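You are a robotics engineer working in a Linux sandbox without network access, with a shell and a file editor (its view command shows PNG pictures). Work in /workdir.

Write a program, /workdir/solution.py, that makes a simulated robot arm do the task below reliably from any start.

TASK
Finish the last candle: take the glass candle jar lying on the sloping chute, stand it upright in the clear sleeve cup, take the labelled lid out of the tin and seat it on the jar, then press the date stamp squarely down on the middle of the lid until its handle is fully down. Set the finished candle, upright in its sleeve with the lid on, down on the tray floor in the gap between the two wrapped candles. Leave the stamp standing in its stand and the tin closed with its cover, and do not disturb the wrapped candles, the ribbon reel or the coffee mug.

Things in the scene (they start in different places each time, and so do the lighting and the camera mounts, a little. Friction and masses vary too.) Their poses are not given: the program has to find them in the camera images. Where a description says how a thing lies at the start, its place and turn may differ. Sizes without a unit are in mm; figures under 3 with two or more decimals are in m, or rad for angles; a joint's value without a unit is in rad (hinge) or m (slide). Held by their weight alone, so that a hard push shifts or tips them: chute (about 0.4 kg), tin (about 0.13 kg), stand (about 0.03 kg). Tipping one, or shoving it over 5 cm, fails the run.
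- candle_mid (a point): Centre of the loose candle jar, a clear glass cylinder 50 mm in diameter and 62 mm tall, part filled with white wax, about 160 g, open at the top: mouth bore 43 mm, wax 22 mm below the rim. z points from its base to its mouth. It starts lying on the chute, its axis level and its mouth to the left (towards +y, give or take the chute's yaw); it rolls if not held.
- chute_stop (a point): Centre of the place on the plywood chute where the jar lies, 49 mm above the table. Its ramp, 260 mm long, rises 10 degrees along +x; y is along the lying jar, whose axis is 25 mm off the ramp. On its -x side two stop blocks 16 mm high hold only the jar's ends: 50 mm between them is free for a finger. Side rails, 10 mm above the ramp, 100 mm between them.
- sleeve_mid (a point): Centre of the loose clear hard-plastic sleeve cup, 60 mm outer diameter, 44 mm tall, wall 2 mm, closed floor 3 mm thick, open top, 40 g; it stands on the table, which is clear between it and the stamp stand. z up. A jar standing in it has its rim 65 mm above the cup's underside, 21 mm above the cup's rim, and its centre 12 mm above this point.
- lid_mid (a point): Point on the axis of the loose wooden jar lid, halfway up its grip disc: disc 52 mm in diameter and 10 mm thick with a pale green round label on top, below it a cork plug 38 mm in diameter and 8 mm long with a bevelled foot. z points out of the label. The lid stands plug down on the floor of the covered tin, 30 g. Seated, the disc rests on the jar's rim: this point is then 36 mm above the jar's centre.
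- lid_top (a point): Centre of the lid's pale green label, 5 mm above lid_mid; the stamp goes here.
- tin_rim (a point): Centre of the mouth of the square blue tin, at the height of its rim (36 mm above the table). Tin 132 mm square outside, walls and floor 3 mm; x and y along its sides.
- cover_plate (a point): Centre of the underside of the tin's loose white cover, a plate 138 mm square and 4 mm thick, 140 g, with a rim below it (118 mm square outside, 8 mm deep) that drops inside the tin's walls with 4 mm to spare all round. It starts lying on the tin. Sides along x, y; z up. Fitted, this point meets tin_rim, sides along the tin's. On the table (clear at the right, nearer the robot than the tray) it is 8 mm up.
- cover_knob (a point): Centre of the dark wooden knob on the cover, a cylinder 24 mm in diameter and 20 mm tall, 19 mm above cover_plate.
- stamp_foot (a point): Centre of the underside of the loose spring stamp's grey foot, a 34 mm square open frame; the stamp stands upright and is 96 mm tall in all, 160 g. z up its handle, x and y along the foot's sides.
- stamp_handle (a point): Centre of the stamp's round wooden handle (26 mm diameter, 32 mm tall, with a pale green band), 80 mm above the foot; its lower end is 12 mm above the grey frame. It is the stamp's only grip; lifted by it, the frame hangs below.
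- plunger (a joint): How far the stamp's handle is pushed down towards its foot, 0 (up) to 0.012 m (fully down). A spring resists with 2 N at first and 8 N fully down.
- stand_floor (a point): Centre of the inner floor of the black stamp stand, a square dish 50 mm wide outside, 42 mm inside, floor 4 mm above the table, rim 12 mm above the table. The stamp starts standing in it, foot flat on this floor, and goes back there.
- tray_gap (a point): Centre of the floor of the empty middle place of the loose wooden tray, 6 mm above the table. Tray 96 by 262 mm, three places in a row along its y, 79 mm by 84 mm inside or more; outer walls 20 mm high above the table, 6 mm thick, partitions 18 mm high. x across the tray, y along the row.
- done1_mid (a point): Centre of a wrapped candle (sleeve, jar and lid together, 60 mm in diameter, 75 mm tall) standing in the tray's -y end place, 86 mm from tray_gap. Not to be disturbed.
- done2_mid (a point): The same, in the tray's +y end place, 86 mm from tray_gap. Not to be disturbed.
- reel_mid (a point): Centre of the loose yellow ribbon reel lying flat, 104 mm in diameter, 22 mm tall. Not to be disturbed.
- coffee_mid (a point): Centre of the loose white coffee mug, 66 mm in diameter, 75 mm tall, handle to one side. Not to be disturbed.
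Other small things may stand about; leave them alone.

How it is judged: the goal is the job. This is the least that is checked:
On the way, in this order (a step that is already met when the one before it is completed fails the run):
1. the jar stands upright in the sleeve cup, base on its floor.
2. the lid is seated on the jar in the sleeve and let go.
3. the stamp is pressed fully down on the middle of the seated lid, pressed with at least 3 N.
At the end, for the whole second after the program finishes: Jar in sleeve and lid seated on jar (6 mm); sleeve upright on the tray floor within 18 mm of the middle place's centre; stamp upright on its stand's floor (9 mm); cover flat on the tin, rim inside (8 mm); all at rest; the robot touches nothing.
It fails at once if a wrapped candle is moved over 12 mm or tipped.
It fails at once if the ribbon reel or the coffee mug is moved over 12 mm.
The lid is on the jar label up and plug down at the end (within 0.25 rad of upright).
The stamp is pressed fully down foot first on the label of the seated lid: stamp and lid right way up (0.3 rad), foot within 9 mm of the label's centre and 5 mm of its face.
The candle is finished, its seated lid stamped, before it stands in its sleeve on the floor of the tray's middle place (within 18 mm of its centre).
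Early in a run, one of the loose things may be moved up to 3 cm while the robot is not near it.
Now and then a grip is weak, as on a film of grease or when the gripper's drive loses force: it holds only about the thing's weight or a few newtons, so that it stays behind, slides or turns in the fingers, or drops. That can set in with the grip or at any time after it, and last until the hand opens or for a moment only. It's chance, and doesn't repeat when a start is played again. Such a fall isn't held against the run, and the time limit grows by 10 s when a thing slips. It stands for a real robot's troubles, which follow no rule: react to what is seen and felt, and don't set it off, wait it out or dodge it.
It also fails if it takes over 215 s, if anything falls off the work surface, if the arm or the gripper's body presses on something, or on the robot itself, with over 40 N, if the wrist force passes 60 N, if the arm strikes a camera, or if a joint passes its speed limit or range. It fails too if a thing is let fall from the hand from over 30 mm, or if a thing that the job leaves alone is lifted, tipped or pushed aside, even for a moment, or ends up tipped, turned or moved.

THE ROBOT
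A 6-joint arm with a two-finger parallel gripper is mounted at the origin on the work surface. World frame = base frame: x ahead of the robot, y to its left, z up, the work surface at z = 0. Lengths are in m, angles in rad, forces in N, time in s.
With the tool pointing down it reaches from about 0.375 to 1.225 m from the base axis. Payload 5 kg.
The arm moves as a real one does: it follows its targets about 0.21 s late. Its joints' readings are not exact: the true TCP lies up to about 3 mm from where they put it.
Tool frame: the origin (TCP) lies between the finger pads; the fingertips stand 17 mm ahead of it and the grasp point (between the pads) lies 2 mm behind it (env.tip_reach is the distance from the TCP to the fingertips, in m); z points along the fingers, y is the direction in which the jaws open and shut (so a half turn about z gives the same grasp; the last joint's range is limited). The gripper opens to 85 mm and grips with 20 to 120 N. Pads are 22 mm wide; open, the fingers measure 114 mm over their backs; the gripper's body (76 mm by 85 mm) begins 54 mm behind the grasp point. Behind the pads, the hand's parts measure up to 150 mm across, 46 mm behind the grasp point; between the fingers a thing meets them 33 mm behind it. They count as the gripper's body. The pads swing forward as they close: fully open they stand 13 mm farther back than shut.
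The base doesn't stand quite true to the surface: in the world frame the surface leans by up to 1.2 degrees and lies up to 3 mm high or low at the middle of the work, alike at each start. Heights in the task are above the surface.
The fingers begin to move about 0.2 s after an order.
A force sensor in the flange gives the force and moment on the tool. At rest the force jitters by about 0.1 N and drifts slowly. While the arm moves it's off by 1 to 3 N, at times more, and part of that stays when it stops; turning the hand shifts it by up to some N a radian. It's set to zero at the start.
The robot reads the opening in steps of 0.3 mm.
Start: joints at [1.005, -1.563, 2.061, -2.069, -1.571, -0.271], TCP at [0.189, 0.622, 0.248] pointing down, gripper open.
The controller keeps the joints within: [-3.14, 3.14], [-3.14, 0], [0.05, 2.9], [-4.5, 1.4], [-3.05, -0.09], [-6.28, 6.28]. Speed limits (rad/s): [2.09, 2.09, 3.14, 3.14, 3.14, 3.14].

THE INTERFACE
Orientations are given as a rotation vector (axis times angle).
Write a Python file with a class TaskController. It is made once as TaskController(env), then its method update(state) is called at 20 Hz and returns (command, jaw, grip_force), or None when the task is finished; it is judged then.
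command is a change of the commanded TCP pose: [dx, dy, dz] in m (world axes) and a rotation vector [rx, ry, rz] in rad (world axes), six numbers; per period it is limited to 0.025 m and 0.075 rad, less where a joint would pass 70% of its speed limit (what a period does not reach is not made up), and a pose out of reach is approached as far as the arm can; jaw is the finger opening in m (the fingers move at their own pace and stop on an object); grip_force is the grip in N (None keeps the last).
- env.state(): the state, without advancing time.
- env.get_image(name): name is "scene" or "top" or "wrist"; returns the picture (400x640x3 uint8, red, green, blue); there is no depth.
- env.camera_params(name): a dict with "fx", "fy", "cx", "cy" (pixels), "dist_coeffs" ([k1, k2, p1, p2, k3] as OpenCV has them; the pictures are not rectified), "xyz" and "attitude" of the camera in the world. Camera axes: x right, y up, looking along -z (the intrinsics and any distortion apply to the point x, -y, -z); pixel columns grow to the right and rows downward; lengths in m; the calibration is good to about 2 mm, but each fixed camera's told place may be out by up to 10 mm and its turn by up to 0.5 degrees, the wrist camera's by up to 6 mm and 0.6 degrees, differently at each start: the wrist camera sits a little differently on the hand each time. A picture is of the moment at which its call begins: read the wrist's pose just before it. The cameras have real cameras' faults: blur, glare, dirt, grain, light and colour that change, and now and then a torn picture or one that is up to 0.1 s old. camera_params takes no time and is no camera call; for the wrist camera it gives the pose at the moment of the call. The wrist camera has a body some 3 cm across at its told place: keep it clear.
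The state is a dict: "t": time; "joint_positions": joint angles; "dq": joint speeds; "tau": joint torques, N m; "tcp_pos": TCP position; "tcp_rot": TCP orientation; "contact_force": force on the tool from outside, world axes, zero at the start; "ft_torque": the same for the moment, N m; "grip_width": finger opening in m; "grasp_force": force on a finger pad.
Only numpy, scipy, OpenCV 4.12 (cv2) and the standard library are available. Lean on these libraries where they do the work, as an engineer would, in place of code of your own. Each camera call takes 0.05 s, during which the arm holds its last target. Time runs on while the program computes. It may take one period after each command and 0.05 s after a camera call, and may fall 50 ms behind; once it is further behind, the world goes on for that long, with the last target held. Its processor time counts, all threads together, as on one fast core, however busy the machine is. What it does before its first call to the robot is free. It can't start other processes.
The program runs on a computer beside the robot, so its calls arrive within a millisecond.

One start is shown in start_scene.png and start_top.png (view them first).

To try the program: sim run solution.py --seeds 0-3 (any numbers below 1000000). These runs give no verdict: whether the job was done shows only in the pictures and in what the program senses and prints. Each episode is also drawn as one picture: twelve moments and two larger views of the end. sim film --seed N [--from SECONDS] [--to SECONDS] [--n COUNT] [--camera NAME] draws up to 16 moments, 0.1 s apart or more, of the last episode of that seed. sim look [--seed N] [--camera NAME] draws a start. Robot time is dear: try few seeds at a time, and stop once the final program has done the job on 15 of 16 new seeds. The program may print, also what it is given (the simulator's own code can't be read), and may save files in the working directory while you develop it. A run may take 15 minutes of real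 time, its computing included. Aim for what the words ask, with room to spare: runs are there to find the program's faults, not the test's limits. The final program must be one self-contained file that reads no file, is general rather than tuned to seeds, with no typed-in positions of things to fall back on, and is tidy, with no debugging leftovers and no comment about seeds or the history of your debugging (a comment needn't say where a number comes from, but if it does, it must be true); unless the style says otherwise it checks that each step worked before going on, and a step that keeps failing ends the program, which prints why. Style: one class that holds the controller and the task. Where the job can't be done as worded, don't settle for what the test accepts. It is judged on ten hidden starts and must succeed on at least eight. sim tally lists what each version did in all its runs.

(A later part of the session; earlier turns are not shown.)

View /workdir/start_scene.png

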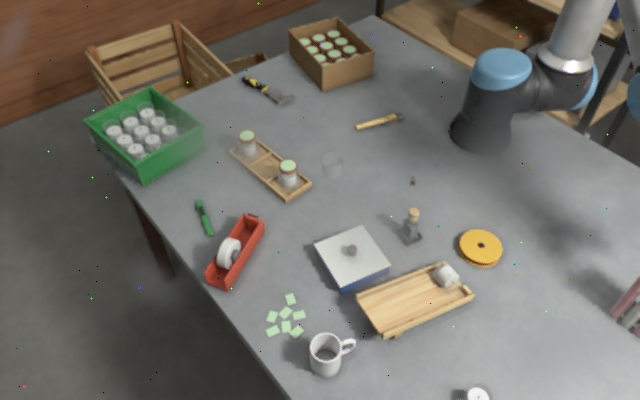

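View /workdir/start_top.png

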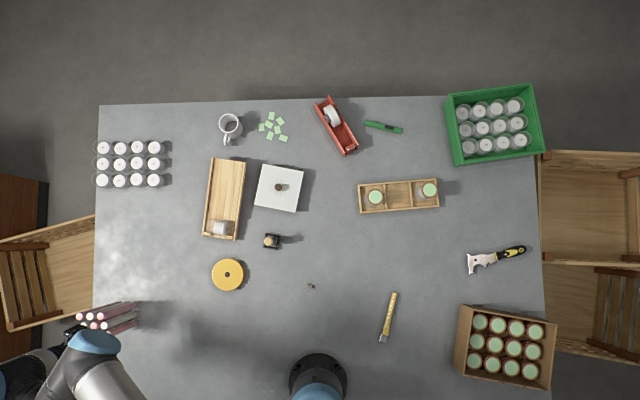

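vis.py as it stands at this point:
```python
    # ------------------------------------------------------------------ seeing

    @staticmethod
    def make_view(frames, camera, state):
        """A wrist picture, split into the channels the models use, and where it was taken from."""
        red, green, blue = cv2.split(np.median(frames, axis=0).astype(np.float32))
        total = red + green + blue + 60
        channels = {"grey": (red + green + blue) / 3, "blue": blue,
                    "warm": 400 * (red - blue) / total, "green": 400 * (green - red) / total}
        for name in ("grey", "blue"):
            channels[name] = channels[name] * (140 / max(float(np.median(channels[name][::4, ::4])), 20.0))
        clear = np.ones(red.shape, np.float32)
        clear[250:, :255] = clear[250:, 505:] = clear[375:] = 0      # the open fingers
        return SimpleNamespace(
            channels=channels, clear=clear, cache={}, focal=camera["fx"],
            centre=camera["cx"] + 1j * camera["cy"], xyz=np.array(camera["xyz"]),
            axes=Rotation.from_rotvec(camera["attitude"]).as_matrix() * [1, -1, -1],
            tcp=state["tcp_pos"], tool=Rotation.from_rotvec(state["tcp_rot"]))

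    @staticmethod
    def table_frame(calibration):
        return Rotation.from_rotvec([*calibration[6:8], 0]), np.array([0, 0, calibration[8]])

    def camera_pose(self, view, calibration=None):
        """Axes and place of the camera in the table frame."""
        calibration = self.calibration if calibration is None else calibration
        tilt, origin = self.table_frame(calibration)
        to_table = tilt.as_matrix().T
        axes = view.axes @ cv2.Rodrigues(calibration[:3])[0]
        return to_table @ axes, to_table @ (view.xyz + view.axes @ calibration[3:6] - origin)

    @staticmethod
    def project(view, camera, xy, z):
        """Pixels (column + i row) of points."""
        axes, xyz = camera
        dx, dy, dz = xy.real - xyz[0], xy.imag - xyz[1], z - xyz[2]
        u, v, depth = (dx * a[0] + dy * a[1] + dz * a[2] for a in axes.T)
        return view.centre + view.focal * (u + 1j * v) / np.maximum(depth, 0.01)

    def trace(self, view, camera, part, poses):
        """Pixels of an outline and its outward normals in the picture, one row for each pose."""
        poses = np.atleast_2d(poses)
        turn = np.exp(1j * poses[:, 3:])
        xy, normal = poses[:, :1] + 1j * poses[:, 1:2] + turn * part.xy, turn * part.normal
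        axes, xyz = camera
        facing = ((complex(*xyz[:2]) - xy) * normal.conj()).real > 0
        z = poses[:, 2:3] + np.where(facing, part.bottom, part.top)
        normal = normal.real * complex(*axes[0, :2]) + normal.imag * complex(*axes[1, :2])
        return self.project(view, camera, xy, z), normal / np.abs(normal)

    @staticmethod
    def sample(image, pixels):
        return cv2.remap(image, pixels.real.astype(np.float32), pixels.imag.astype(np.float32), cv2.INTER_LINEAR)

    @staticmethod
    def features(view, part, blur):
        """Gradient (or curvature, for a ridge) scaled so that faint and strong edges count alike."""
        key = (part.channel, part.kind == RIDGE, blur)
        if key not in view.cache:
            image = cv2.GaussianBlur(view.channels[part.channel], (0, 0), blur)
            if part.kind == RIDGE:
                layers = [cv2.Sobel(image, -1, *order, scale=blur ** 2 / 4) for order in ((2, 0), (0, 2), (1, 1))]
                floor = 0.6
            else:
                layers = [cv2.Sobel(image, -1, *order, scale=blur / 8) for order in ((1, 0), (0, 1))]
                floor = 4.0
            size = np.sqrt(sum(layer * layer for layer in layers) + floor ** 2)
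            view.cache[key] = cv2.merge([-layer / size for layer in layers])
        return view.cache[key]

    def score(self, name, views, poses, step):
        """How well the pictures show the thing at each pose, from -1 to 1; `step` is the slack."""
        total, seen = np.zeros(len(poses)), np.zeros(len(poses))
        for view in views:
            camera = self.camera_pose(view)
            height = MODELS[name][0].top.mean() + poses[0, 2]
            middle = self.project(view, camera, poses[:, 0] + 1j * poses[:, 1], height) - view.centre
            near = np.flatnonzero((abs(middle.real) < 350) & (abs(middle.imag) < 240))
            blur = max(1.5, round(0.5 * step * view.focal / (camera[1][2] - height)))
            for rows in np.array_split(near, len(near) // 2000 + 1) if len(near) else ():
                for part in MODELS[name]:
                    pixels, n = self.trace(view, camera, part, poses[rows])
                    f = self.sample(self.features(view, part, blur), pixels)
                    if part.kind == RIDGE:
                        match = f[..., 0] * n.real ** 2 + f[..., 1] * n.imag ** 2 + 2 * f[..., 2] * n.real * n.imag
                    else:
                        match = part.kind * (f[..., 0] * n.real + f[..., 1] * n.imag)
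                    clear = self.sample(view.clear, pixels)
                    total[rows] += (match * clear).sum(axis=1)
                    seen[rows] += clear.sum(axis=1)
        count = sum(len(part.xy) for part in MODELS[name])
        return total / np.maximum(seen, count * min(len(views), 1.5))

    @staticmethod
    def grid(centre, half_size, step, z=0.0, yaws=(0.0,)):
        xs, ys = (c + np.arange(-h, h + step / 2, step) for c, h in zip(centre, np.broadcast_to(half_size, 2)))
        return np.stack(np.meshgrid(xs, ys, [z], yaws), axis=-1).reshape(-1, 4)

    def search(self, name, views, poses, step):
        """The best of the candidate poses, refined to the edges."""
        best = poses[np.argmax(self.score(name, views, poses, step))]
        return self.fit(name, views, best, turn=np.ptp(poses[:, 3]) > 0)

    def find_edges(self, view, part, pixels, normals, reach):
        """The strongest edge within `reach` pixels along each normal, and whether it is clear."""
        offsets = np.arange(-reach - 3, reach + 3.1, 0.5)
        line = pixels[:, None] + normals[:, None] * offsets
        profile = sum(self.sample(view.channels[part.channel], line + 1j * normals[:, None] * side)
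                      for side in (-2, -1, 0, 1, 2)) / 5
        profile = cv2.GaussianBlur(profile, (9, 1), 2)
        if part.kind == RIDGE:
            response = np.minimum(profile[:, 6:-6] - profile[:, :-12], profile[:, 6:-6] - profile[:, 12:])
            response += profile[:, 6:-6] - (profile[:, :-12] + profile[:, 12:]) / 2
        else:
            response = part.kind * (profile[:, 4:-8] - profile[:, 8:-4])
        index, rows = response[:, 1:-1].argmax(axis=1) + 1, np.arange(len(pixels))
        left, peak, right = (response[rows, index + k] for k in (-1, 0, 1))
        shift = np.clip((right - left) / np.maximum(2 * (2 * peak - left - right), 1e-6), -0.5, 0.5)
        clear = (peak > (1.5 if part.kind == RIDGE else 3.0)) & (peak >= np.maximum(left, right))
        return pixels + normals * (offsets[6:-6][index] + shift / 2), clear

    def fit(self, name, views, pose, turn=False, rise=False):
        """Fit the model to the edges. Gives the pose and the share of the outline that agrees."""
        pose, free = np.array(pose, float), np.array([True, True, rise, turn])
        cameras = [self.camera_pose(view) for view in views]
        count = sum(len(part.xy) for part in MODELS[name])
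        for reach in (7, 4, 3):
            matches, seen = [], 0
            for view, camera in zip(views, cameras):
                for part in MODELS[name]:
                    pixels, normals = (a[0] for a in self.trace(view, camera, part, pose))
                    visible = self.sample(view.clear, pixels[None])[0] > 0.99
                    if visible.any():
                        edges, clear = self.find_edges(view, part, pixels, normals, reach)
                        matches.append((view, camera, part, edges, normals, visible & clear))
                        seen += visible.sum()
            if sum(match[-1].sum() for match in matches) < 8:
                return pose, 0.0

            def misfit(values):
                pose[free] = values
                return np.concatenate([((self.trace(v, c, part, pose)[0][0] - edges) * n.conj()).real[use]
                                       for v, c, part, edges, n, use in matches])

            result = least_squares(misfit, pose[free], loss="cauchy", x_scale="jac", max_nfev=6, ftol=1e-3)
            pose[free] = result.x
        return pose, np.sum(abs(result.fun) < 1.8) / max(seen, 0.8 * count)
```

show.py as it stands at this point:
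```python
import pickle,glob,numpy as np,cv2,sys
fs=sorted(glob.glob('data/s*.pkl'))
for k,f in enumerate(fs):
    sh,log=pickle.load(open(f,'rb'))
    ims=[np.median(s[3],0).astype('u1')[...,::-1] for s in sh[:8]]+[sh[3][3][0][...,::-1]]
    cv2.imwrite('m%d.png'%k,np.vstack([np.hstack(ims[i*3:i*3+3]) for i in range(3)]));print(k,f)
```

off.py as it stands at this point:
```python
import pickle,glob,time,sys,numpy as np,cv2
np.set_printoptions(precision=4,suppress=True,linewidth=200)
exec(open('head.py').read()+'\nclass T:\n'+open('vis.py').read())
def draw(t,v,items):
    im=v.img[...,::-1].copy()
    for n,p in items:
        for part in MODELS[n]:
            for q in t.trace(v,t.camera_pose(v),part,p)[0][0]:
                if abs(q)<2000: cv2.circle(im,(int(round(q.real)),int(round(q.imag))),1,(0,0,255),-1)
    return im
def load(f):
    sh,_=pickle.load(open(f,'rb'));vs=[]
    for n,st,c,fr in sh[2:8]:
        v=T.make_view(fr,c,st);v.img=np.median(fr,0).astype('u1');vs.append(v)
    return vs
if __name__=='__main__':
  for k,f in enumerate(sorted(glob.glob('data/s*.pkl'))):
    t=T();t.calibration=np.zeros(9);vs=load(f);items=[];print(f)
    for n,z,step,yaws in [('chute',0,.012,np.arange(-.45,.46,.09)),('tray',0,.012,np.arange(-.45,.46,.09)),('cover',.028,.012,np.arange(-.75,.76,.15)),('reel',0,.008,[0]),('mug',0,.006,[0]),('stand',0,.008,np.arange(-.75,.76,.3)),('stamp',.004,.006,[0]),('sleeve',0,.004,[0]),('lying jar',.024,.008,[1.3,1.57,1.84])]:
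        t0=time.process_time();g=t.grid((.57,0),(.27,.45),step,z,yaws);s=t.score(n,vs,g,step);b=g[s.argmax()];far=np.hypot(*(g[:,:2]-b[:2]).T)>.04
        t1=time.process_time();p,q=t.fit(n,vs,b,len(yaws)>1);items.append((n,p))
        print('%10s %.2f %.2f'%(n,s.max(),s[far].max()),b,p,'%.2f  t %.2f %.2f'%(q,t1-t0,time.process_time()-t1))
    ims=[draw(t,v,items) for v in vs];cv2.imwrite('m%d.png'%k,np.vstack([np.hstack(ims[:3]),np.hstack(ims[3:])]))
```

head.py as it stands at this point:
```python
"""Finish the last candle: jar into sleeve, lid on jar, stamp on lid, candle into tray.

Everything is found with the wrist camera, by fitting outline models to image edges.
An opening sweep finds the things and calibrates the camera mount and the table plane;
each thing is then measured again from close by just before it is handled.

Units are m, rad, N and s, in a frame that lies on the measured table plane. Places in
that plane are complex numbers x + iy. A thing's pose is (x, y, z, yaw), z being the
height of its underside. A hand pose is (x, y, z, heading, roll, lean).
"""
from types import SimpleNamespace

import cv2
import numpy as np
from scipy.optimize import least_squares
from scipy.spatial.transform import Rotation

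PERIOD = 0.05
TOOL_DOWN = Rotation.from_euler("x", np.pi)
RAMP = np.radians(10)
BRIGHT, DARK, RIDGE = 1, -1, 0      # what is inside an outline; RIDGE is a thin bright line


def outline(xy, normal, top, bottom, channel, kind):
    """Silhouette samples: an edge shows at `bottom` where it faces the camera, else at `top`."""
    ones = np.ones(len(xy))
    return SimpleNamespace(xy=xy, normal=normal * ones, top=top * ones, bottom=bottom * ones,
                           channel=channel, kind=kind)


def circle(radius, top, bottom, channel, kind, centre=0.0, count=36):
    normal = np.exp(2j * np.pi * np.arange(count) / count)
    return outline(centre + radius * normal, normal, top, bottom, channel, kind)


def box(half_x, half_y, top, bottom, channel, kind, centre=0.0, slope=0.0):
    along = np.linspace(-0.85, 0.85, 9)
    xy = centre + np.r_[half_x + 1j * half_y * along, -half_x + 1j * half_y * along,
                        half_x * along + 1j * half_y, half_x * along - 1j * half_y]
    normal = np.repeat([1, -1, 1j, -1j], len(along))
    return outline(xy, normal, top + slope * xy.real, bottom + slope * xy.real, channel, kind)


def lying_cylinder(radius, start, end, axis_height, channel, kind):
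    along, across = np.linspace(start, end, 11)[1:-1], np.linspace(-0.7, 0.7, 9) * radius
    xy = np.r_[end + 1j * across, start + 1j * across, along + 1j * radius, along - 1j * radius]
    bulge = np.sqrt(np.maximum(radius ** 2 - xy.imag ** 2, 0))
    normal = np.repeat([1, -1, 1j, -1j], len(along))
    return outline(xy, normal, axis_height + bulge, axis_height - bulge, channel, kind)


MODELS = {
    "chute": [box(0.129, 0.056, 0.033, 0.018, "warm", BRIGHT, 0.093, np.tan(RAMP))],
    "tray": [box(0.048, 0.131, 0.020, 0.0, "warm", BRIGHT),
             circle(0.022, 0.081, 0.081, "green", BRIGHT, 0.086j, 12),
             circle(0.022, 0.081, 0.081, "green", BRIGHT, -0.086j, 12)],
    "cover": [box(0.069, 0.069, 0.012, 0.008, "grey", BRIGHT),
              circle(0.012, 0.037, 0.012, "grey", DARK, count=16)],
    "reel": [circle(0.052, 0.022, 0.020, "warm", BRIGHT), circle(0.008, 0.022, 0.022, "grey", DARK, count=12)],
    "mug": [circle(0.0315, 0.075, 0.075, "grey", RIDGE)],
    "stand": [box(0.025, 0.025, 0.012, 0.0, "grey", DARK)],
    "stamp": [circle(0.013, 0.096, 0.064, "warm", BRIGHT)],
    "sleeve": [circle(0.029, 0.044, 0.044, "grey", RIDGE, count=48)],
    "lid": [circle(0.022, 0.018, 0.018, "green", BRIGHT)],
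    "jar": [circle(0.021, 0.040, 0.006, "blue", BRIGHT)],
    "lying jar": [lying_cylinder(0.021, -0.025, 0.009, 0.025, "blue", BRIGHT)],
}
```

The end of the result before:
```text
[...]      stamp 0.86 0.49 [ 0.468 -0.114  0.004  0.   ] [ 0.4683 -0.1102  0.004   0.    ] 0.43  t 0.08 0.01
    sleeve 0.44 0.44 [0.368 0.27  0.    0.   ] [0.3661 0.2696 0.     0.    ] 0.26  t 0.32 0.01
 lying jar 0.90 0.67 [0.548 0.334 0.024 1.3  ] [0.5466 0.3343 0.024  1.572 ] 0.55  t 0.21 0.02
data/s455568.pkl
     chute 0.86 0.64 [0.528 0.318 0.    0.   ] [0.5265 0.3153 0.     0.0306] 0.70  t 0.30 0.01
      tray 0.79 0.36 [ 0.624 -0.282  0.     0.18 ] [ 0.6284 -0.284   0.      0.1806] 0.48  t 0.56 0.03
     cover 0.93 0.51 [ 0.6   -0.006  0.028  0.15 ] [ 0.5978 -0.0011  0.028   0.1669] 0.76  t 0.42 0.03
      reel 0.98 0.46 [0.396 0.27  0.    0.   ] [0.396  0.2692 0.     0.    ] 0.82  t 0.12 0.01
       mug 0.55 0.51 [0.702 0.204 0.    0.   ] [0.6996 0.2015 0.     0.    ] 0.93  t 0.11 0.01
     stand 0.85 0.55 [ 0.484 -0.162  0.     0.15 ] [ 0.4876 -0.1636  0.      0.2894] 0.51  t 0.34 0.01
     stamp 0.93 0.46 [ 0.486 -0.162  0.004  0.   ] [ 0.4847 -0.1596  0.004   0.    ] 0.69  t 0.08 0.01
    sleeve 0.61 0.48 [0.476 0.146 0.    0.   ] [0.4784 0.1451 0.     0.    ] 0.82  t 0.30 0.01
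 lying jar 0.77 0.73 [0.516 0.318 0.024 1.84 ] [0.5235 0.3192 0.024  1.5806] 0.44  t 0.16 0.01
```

```bash
cd /workdir; python3 - <<'E'
s=open('vis.py').read()
old=s[s.index("            if part.kind == RIDGE:\n                layers"):s.index("            view.cache[key] =")]
new='''            layers = [cv2.Sobel(image, -1, *order, scale=blur / 8) for order in ((1, 0), (0, 1))]
            slope = layers[0] ** 2 + layers[1] ** 2
            size = np.sqrt(slope + 4.0 ** 2)
            if part.kind == RIDGE:
                layers = [cv2.Sobel(image, -1, *order, scale=blur ** 2 / 4) for order in ((2, 0), (0, 2), (1, 1))]
                size = np.sqrt(sum(layer ** 2 for layer in layers) + 9 * slope + 0.6 ** 2)
'''
open('vis.py','w').write(s.replace(old,new))
E
cat > off2.py <<'E'
from off import *
MODELS['label']=MODELS['lid']
for k,f in enumerate(sorted(glob.glob('data/s*.pkl'))):
    t=T();t.calibration=np.zeros(9);vs=load(f);items={};print(f)
    for n,z,step,yaws in [('chute',0,.012,np.arange(-.45,.46,.09)),('tray',0,.012,np.arange(-.45,.46,.09)),('cover',.028,.012,np.arange(-.75,.76,.15)),('reel',0,.008,[0]),('stamp',.004,.006,[0])]:
        items[n]=t.search(n,vs,t.grid((.57,0),(.27,.45),step,z,yaws),step)[0]
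    marks=[(n,items[n]) for n in ('cover','reel','stamp')]
    for s in (1,-1):
        c=complex(*items['tray'][:2])+s*.086j*np.exp(1j*items['tray'][3]);marks.append(('lid',np.array([c.real,c.imag,.063,0])))
    obs=[]
    for i,(n,p) in enumerate(marks):
        top=MODELS[n][0].top[0]
        for v in vs:
            cam=t.camera_pose(v)
            if t.sample(v.clear,t.trace(v,cam,MODELS[n][0],p)[0]).mean()<.85: continue
            g=t.grid(p[:2],.012,.003,p[2],[p[3]]);b=g[t.score(n,[v],g,.003).argmax()]
            q,ql=t.fit(n,[v],b,turn=n=='cover',rise=n!='stamp')
            if ql>.7: obs.append((i,v,t.project(v,cam,complex(*q[:2]),q[2]+top),p[2]+top))
    def res(x):
        r=np.array([t.project(v,t.camera_pose(v,x[:9]),complex(*x[9+2*i:11+2*i]),z)-uv for i,v,uv,z in obs])
        return np.r_[r.real/.5,r.imag/.5,x[:9]/[.01,.01,.01,.005,.005,.005,.03,.03,.02]]
    r=least_squares(res,np.r_[np.zeros(9),np.concatenate([p[:2] for n,p in marks])],loss='soft_l1',x_scale='jac')
    t.calibration=r.x[:9];print([o[0] for o in obs],r.x[:9]*1000,'rms px',r.fun[:-9].std()*.5); print('   sd',np.sqrt(np.diag(np.linalg.inv(r.jac.T@r.jac)))[:9]*1000)
    # fingers
    v=vs[0];g=np.median([w.channels['grey'] for w in vs],0);Rc=v.tool.as_matrix().T@v.axes@cv2.Rodrigues(r.x[:3])[0];pc=v.tool.inv().apply(v.xyz+v.axes@r.x[3:6]-v.tcp)
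    xs,ys=np.meshgrid(np.arange(.02,-.02,-.0001),np.arange(-.06,.06,.0001),indexing='ij')
    uv=t.project(v,(Rc,pc),xs+1j*ys,.004);im=t.sample(g.astype('f4'),uv)
    cv2.imwrite('f%d.png'%k,im[::2])
    def edge(pr,ax,sg): d=sg*np.gradient(cv2.GaussianBlur(pr[None],(0,0),3)[0]);return ax[d.argmax()]*1000
    print('   L y',edge(im[150:250,100:300].mean(0),ys[0,100:300],1),'R y',edge(im[150:250,900:1100].mean(0),ys[0,900:1100],-1),'L x',edge(im[:,125:160].mean(1),xs[:,0],-1),'R x',edge(im[:,1045:1075].mean(1),xs[:,0],-1))
    for n,z,step,yaws in [('mug',0,.005,[0]),('sleeve',0,.004,[0])]:
        g=t.grid((.57,0),(.27,.45),step,z,yaws);s=t.score(n,vs,g,step);b=g[s.argmax()];far=np.hypot(*(g[:,:2]-b[:2]).T)>.04
        items[n]=b;print('%10s %.2f %.2f'%(n,s.max(),s[far].max()),b,g[far][s[far].argmax()])
    items['stand']=t.search('stand',vs,t.grid(items['stamp'][:2],.006,.003,0,np.arange(-.75,.76,.1)),.003)[0]
    items['lying jar']=t.search('lying jar',vs,t.grid(items['chute'][:2],.02,.004,.024,[items['chute'][3]+1.57]),.004)[0]
    for n in items:
        items[n],q=t.fit(n,vs,items[n],turn=n in('chute','tray','cover','stand','lying jar'));print('    ',n,items[n],'%.2f'%q)
    ims=[draw(t,v,items.items()) for v in vs];cv2.imwrite('m%d.png'%k,np.vstack([np.hstack(ims[:3]),np.hstack(ims[3:])]))
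cv2.imwrite('m.png',np.vstack([cv2.imread('f%d.png'%k) for k in range(5)]))
E
python3 off2.py
```

View /workdir/m.png

View /workdir/m1.png

```text
data/s424810.pkl
[0, 0, 1, 3, 3] [  1.9142  -4.0239  -0.8832  -1.8836  -2.0325  -0.5194 -23.1941   4.4702   0.3595] rms px 0.01843454360743209
Traceback (most recent call last):
  File "/workdir/off2.py", line 23, in <module>
    t.calibration=r.x[:9];print([o[0] for o in obs],r.x[:9]*1000,'rms px',r.fun[:-9].std()*.5); print('   sd',np.sqrt(np.diag(np.linalg.inv(r.jac.T@r.jac)))[:9]*1000)
                                                                                                                              ~~~~~~~~~~~~~^^^^^^^^^^^^^^^
numpy.linalg.LinAlgError: Singular matrix
```

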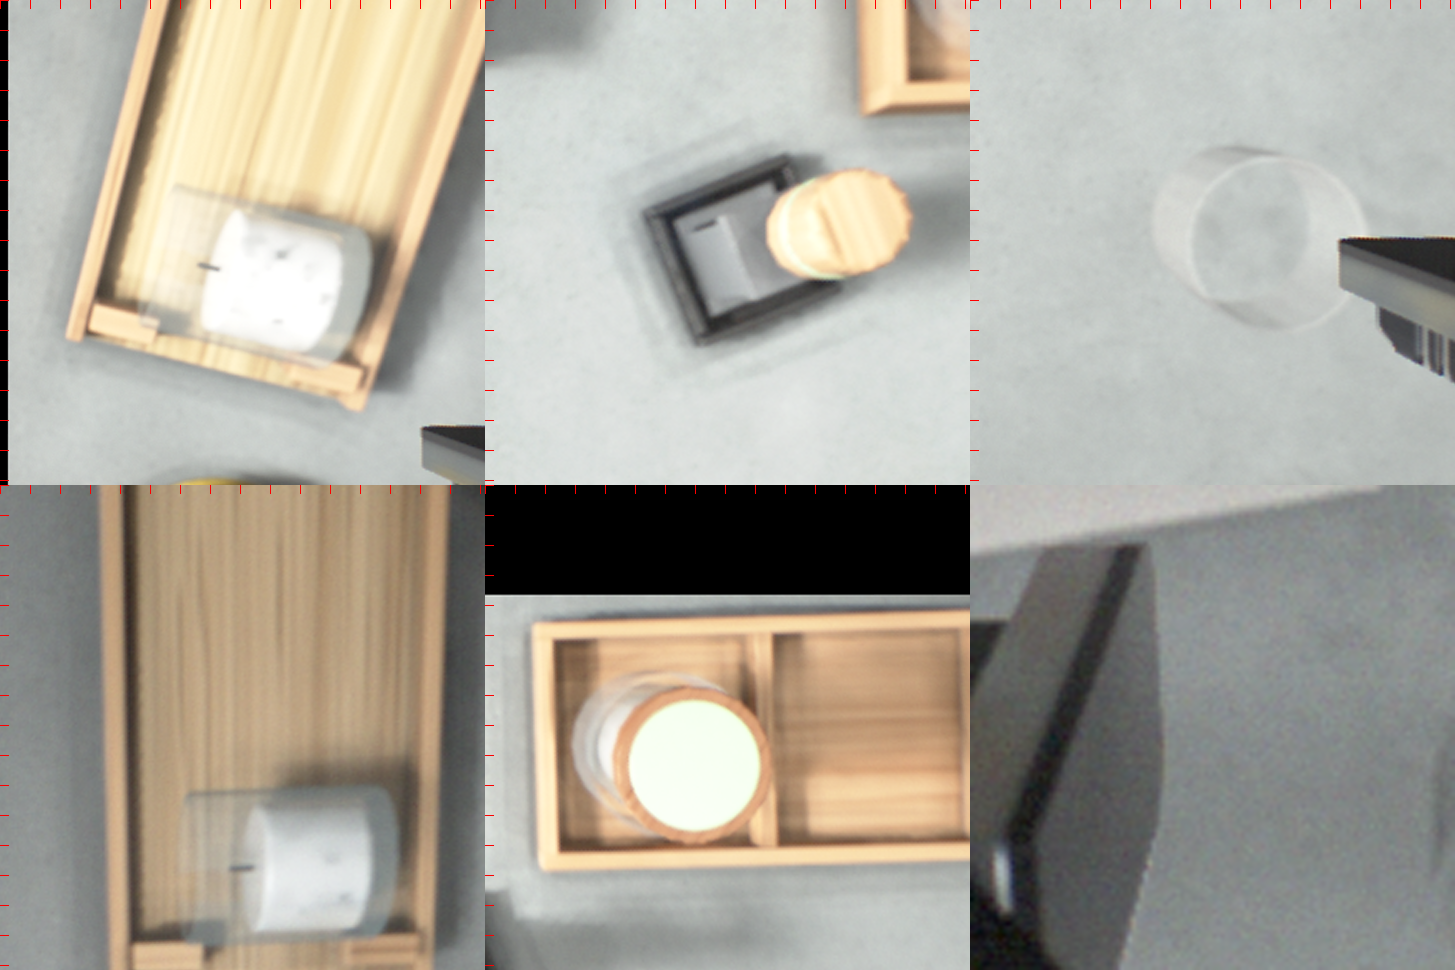

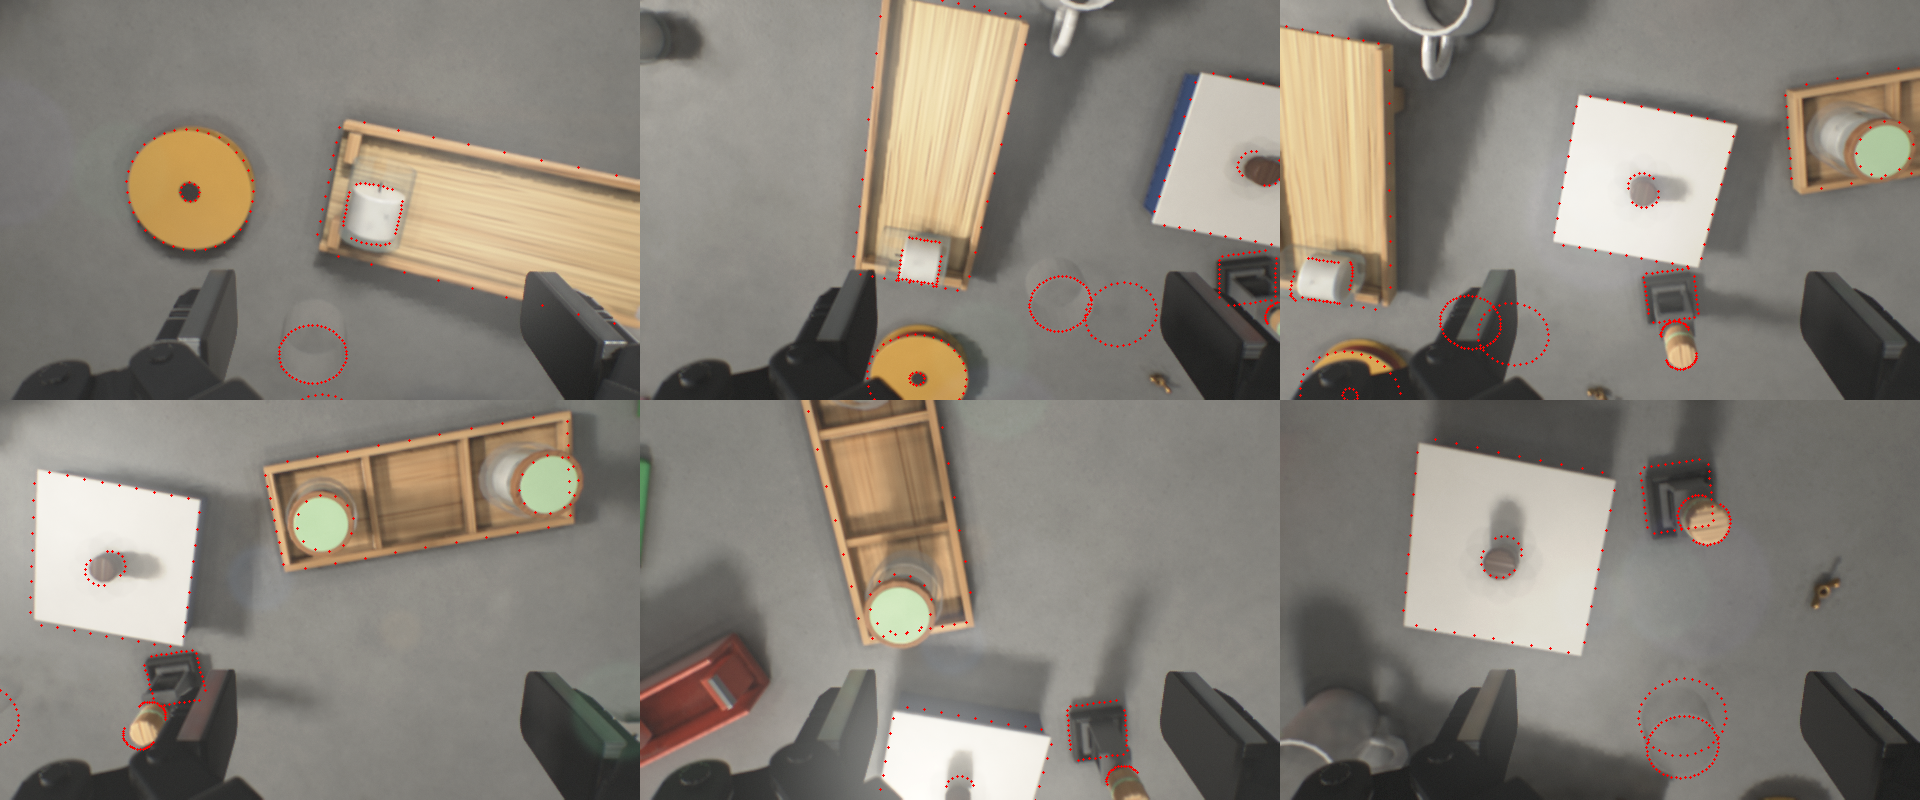

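```bash
cd /workdir; python3 - <<'E'
s=open('vis.py').read()
s=s[:s.index("    def fit(self")]+'''    def match(self, name, views, pose, reach):
        """Tie the model to the edges near `pose`. Gives a misfit function and the number of samples in sight."""
        ties, seen = [], 0
        for index, view in enumerate(views):
            camera = self.camera_pose(view)
            for part in MODELS[name]:
                pixels, normals = (a[0] for a in self.trace(view, camera, part, pose))
                visible = self.sample(view.clear, pixels[None])[0] > 0.99
                if visible.any():
                    edges, clear = self.find_edges(view, part, pixels, normals, reach)
                    ties.append((index, part, edges, normals, visible & clear))
                    seen += visible.sum()

        def misfit(pose, cameras):
            return np.concatenate([[]] + [
                ((self.trace(views[i], cameras[i], part, pose)[0][0] - edges) * normals.conj()).real[use]
                for i, part, edges, normals, use in ties])

        return misfit, seen

    def fit(self, name, views, pose, turn=False, rise=False):
        """Fit the model to the edges. Gives the pose and the share of the outline that agrees."""
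        pose, free = np.array(pose, float), np.array([True, True, rise, turn])
        cameras = [self.camera_pose(view) for view in views]
        for reach in (7, 4, 3):
            misfit, seen = self.match(name, views, pose, reach)
            if len(misfit(pose, cameras)) < 8:
                return pose, 0.0

            def residuals(values):
                pose[free] = values
                return misfit(pose, cameras)

            result = least_squares(residuals, pose[free], loss="cauchy", x_scale="jac", max_nfev=6, ftol=1e-3)
            pose[free] = result.x
        count = sum(len(part.xy) for part in MODELS[name])
        return pose, np.sum(abs(result.fun) < 1.8) / max(seen, 0.8 * count)

    def calibrate(self, views, landmarks):
        """Adjust the camera mount and the table plane until all views agree on the landmarks."""
        poses = np.array([pose for _, pose in landmarks])
        spread = np.array([0.01, 0.01, 0.01, 0.005, 0.005, 0.005, 0.03, 0.03, 0.02])
        for reach in (14, 6, 3):
            misfits = [self.match(name, views, pose, reach)[0] for (name, _), pose in zip(landmarks, poses)]

            def residuals(values):
                cameras = [self.camera_pose(view, values[:9]) for view in views]
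                steps = values[9:].reshape(-1, 4)       # x, y, yaw, and how far blur widens the outline
                edges = [misfit(pose + [dx, dy, 0, turn], cameras) + 1000 * wider
                         for misfit, pose, (dx, dy, turn, wider) in zip(misfits, poses, steps)]
                return np.concatenate(edges + [values[:9] / spread, values[9:] / 0.1])

            start = np.r_[self.calibration, np.zeros(poses.size)]
            result = least_squares(residuals, start, loss="soft_l1" if reach > 6 else "cauchy", f_scale=reach / 4, x_scale="jac", max_nfev=5, ftol=1e-3)
            self.calibration = result.x[:9]
            poses[:, [0, 1, 3]] += result.x[9:].reshape(-1, 4)[:, :3]
        return result
'''
open('vis.py','w').write(s)
s=open('off2.py').read()
s=s[:s.index("    obs=[]")]+'''    t0=time.process_time();r=t.calibrate(vs,marks)
    print(r.x[:9]*1000,'mad px',np.median(abs(r.fun)),r.x[12::4]*1000,time.process_time()-t0); print('   sd',np.sqrt(np.diag(np.linalg.inv(r.jac.T@r.jac)))[:9]*1000)
'''+s[s.index("    # fingers"):]
open('off2.py','w').write(s)
E
python3 off2.py
```

View /workdir/m.png

View /workdir/m1.png

```text
data/s424810.pkl
[ 0.7277 -2.3255 -2.1365 -0.9557 -0.1249 -0.6981  0.4826  0.7006 -0.3089] mad px 0.23793117022352733 [-0.5755 -0.0112 -1.6422 -0.5116 -0.2469] 2.1888414650000003
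   sd [6.0153 3.448  1.8472 1.53   2.7188 4.9242 7.542  6.6489 6.6236]
   L y -42.19999999999949 R y 43.20000000000296 L x 5.900000000000086 R x 5.700000000000087
       mug 0.33 0.18 [0.7  0.12 0.   0.  ] [ 0.585 -0.27   0.     0.   ]
    sleeve 0.29 0.21 [ 0.412 -0.142  0.     0.   ] [0.696 0.114 0.    0.   ]
     chute [ 0.466   0.27    0.     -0.1955] 0.59
     tray [ 0.5719 -0.3571  0.     -0.0178] 0.57
     cover [ 0.641  -0.0126  0.028   0.0003] 0.64
     reel [0.368  0.3227 0.     0.    ] 0.88
     stamp [0.4736 0.1452 0.004  0.    ] 0.59
     mug [0.699  0.1192 0.     0.    ] 0.81
     sleeve [ 0.4125 -0.142   0.      0.    ] 0.70
     stand [0.4749 0.1427 0.     0.1359] 0.45
     lying jar [0.4708 0.2702 0.024  1.3801] 0.31
data/s432918.pkl
[  3.0441  -4.4466  -8.1368  -0.2136  -0.6451  -2.8125 -18.1161  -2.8386  -1.4157] mad px 0.855994313955327 [0. 0. 0. 0. 0.] 1.3331367580000002
   sd [ 5.1181  3.7589  1.6785  1.6971  3.0427  8.9582  5.945   7.13   10.1593]
   L y -42.89999999999951 R y 44.100000000002986 L x 6.000000000000085 R x 6.300000000000083
       mug 0.22 0.16 [0.345 0.29  0.    0.   ] [0.44 0.09 0.   0.  ]
    sleeve 0.25 0.21 [0.428 0.138 0.    0.   ] [0.336 0.27  0.    0.   ]
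     chute [ 0.4772  0.2776  0.     -0.1726] 0.82
     tray [ 0.6257 -0.2899  0.      0.1856] 0.81
     cover [ 0.5673 -0.0205  0.028  -0.1783] 0.81
     reel [0.3229 0.2776 0.     0.    ] 0.82
     stamp [ 0.4321 -0.0564  0.004   0.    ] 0.64
     mug [0.3473 0.2849 0.     0.    ] 0.24
     sleeve [0.4286 0.1388 0.     0.    ] 0.82
     stand [ 0.4352 -0.0558  0.      0.1278] 0.61
     lying jar [0.4759 0.2802 0.024  1.3919] 0.72
data/s432992.pkl
[ -3.0185  -1.2576  -1.0535  -0.7167   0.9742   1.1715 -16.3015  -2.2136  -0.7132] mad px 0.698428458828473 [-0.0039  0.0035 -0.0087 -0.0352 -0.6958] 2.2340854130000007
   sd [ 6.9472  3.74    1.5512  1.7266  3.2731  5.3813  5.6153 10.22    8.1996]
   L y -41.49999999999947 R y 45.30000000000302 L x 7.500000000000076 R x 7.500000000000076
       mug 0.22 0.21 [0.715 0.185 0.    0.   ] [0.425 0.27  0.    0.   ]
    sleeve 0.25 0.21 [0.388 0.282 0.    0.   ] [ 0.524 -0.082  0.     0.   ]
     chute [0.6    0.3186 0.     0.1054] 0.43
     tray [ 0.6181 -0.2794  0.     -0.0133] 0.59
     cover [ 0.6143  0.0573  0.028  -0.2243] 0.80
     reel [0.3898 0.2893 0.     0.    ] 0.65
     stamp [0.4818 0.0851 0.004  0.    ] 0.56
     mug [0.7136 0.1831 0.     0.    ] 1.00
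     sleeve [0.3876 0.277  0.     0.    ] 0.35
     stand [0.4863 0.0849 0.     0.0411] 0.53
     lying jar [0.5908 0.3196 0.024  1.659 ] 0.57
data/s454284.pkl
[ -5.0216  -4.5307  -4.5878  -2.247    0.7329   0.7917 -11.5256  -3.0639  -0.3001] mad px 0.3093762906261875 [-0.7985  0.2133 -1.4696 -0.8329 -0.6971] 1.6509935650000003
   sd [3.7767 2.3911 0.8682 0.9367 1.9563 4.9686 2.7349 4.6679 5.8758]
   L y -43.09999999999951 R y 44.700000000003 L x 6.600000000000081 R x 6.800000000000081
       mug 0.20 0.19 [0.39  0.285 0.    0.   ] [0.345 0.31  0.    0.   ]
    sleeve 0.23 0.20 [0.396 0.174 0.    0.   ] [0.36 0.31 0.   0.  ]
     chute [ 0.5489  0.3233  0.     -0.0128] 0.13
     tray [ 0.555  -0.3169  0.      0.0739] 0.73
     cover [0.657 0.018 0.028 0.151] 0.78
     reel [0.3415 0.295  0.     0.    ] 0.77
     stamp [ 0.4714 -0.1091  0.004   0.    ] 0.53
     mug [0.3939 0.2805 0.     0.    ] 0.21
     sleeve [0.3978 0.1728 0.     0.    ] 0.76
     stand [ 0.475  -0.1084  0.      0.0712] 0.79
     lying jar [0.5449 0.3313 0.024  1.5572] 0.44
data/s455568.pkl
[  2.8924   2.2209   1.3294  -1.8463   1.6998   1.8956 -17.6688  -5.2803  -0.8234] mad px 0.8130365163087895 [0. 0. 0. 0. 0.] 1.4544826529999995
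   sd [4.6361 3.5743 1.0043 1.5744 2.6455 6.5728 5.564  7.4096 7.949 ]
   L y -43.09999999999951 R y 44.900000000003004 L x 6.200000000000084 R x 6.400000000000083
       mug 0.48 0.20 [0.7 0.2 0.  0. ] [0.39 0.29 0.   0.  ]
    sleeve 0.28 0.19 [0.476 0.146 0.    0.   ] [0.696 0.198 0.    0.   ]
     chute [0.526  0.3148 0.     0.0298] 0.75
     tray [ 0.6291 -0.2821  0.      0.2018] 0.74
     cover [ 0.5977 -0.0008  0.028   0.1705] 0.78
     reel [0.3949 0.2684 0.     0.    ] 0.87
     stamp [ 0.4867 -0.1602  0.004   0.    ] 0.57
     mug [0.699  0.2009 0.     0.    ] 0.98
     sleeve [0.4784 0.1449 0.     0.    ] 0.84
     stand [ 0.4911 -0.1632  0.      0.3546] 0.62
     lying jar [0.5216 0.3152 0.024  1.6184] 0.61
[ WARN:0@3.633] global loadsave.cpp:1063 imwrite_ Unsupported depth image for selected encoder is fallbacked to CV_8U.
```

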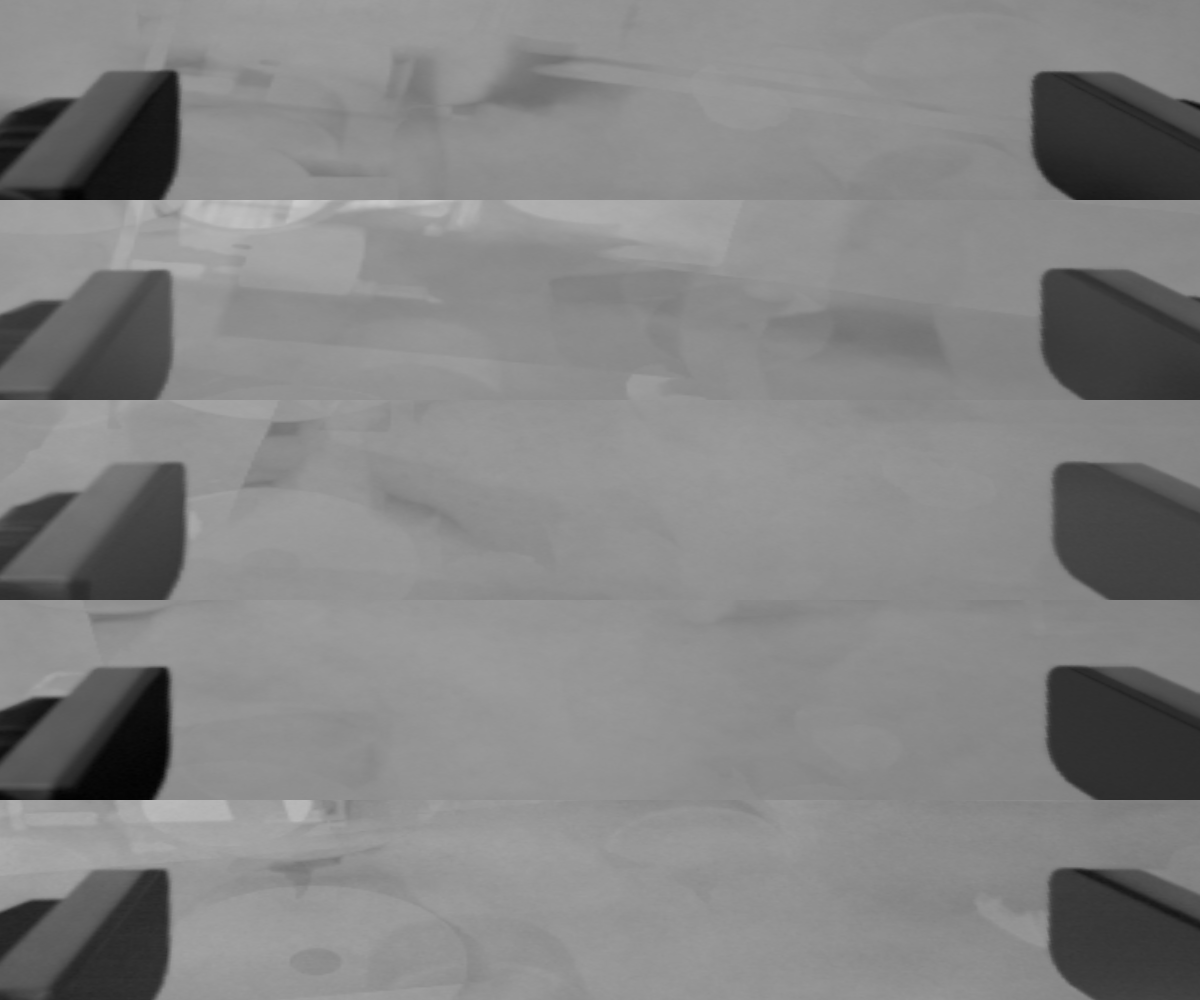

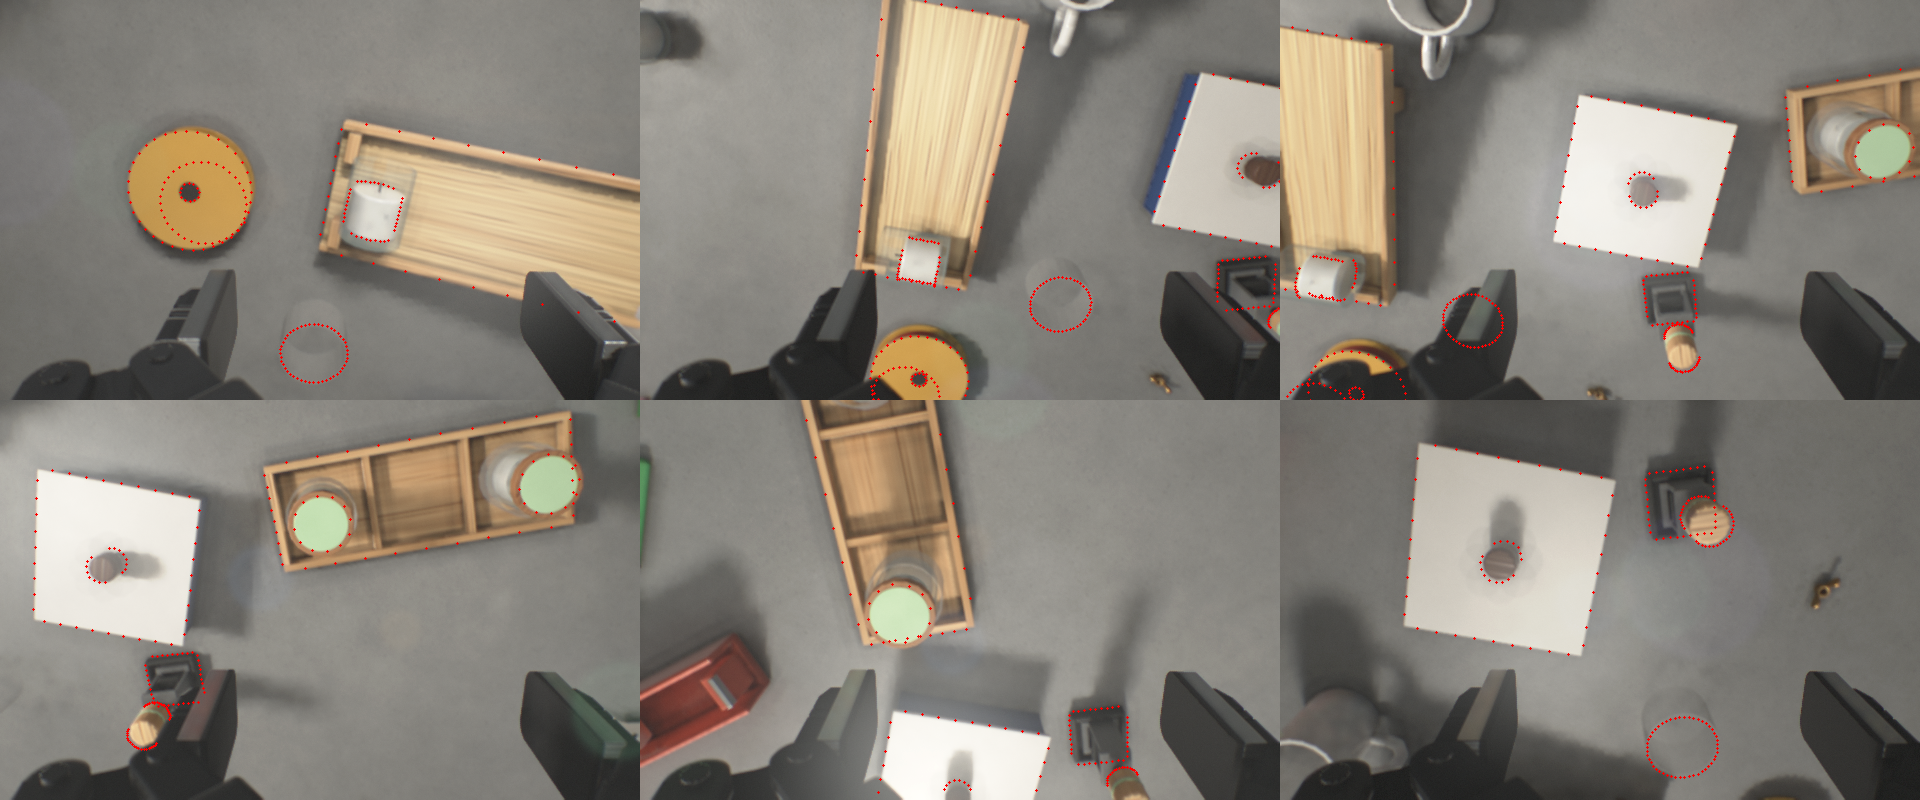

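```bash
cd /workdir; python3 - <<'E'
s=open('head.py').read()
s=s.replace("import least_squares","import approx_fprime").replace("0.037, 0.012,","0.037, 0.017,")
s=s.replace("\n\nMODELS = {",'''

def robust_solve(residuals, start, scale):
    """One Gauss-Newton step with Cauchy weights. Gives the new values and their residuals."""
    error, jacobian = residuals(start), approx_fprime(start, residuals, 1e-6).reshape(-1, len(start))
    step = np.zeros(len(start))
    for width in scale * np.array([8, 4, 2, 1, 1, 1]):
        weight = 1 / np.sqrt(1 + ((error + jacobian @ step) / width) ** 2)
        step = np.linalg.lstsq(jacobian * weight[:, None], -error * weight, rcond=None)[0]
    return start + step, error + jacobian @ step


MODELS = {''')
open('head.py','w').write(s)
s=open('vis.py').read()
s=s.replace("9 * slope","5 * slope")
s=s.replace('''                pose[free] = values
                return misfit(pose, cameras)

            result = least_squares(residuals, pose[free], loss="cauchy", x_scale="jac", max_nfev=6, ftol=1e-3)
            pose[free] = result.x
''','''                trial = pose.copy()
                trial[free] = values
                return misfit(trial, cameras)

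            pose[free], error = robust_solve(residuals, pose[free], 1.0)
''').replace("abs(result.fun) < 1.8","abs(error) < 1.8")
s=s[:s.index("            result = least_squares(residuals, start")]+'''            values, error = robust_solve(residuals, start, reach / 5)
            self.calibration = values[:9]
            poses[:, [0, 1, 3]] += values[9:].reshape(-1, 4)[:, :3]
        return values,error
'''
open('vis.py','w').write(s)
s=open('off2.py').read()
s=s.replace("r=t.calibrate(vs,marks)","r=SimpleNamespace();r.x,r.fun=t.calibrate(vs,marks)").replace("; print('   sd',np.sqrt(np.diag(np.linalg.inv(r.jac.T@r.jac)))[:9]*1000)","").replace("def edge(pr,ax,sg): d=sg*np.gradient(cv2.GaussianBlur(pr[None],(0,0),3)[0]);return ax[d.argmax()]*1000","def edge(pr,ax,sg): d=sg*np.gradient(cv2.GaussianBlur(pr[None],(0,0),3)[0]);return round(ax[d.argmax()]*1000,2)")
open('off2.py','w').write(s)
E
python3 off2.py 2>&1 | grep -v '^     [a-z]* \['
```

```text
[ WARN:0@2.826] global loadsave.cpp:1063 imwrite_ Unsupported depth image for selected encoder is fallbacked to CV_8U.
data/s424810.pkl
[  4.0621 -10.1392  -4.8325   0.2657  -1.2866  -0.6875 -18.8242  -9.0675  -6.9025] mad px 0.18661795091959 [-0.8486  0.5284 -1.4876 -1.123  -1.013 ] 0.33013461600000005
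   L y -41.9 R y 42.8 L x 7.6 R x 7.8
       mug 0.37 0.22 [0.7  0.12 0.   0.  ] [0.65  0.225 0.    0.   ]
    sleeve 0.29 0.29 [ 0.416 -0.146  0.     0.   ] [0.368 0.31  0.    0.   ]
     lying jar [0.4685 0.2729 0.024  1.3708] 0.86
data/s432918.pkl
[  6.5969  -2.3811  -7.8993  -1.0493  -0.0013  -0.3861 -17.4501 -13.8161  -9.9107] mad px 0.1443732231070739 [-0.6416  0.7067 -1.3833 -0.98   -0.9928] 0.4723276220000008
   L y -42.9 R y 42.5 L x 6.4 R x 6.6
       mug 0.26 0.24 [0.345 0.29  0.    0.   ] [0.73  0.145 0.    0.   ]
    sleeve 0.31 0.25 [0.428 0.138 0.    0.   ] [0.336 0.27  0.    0.   ]
     lying jar [0.4765 0.2798 0.024  1.4038] 0.81
data/s432992.pkl
[ -8.1704  -3.1391  -2.3878  -1.6543   0.3096  -0.2504 -12.5143 -15.2664  -6.9364] mad px 0.19215507368513585 [-0.4929  0.5666 -2.0163 -0.9196 -0.8697] 0.3551724430000007
   L y -42.9 R y 44.8 L x 7.1 R x 7.3
       mug 0.31 0.23 [0.715 0.185 0.    0.   ] [0.385 0.305 0.    0.   ]
    sleeve 0.33 0.31 [ 0.524 -0.082  0.     0.   ] [0.384 0.282 0.    0.   ]
     lying jar [0.588  0.3202 0.024  1.6906] 0.52
data/s454284.pkl
[ -4.4583  -1.5062  -4.1206  -3.462    1.3071  -0.0014 -17.8186 -14.2191  -6.0413] mad px 0.20456589870762582 [-0.912   0.5974 -1.7692 -0.8438 -0.8023] 0.5461083030000005
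   L y -44.0 R y 44.4 L x 6.0 R x 6.1
       mug 0.23 0.23 [0.385 0.28  0.    0.   ] [0.345 0.31  0.    0.   ]
    sleeve 0.32 0.25 [0.396 0.174 0.    0.   ] [0.36 0.31 0.   0.  ]
     lying jar [0.5433 0.3311 0.024  1.5529] 0.65
data/s455568.pkl
[  5.4677   3.47     1.3664  -2.4126   3.1077   0.3284 -17.6579  -9.2114  -1.2781] mad px 0.1966999411250432 [-0.6435  0.3931 -1.9813 -0.8605 -1.0468] 0.6325016649999995
   L y -43.9 R y 45.4 L x 4.8 R x 4.9
       mug 0.53 0.25 [0.7 0.2 0.  0. ] [0.39 0.29 0.   0.  ]
    sleeve 0.31 0.23 [0.476 0.146 0.    0.   ] [0.696 0.198 0.    0.   ]
     lying jar [0.5221 0.3152 0.024  1.6115] 0.61
```

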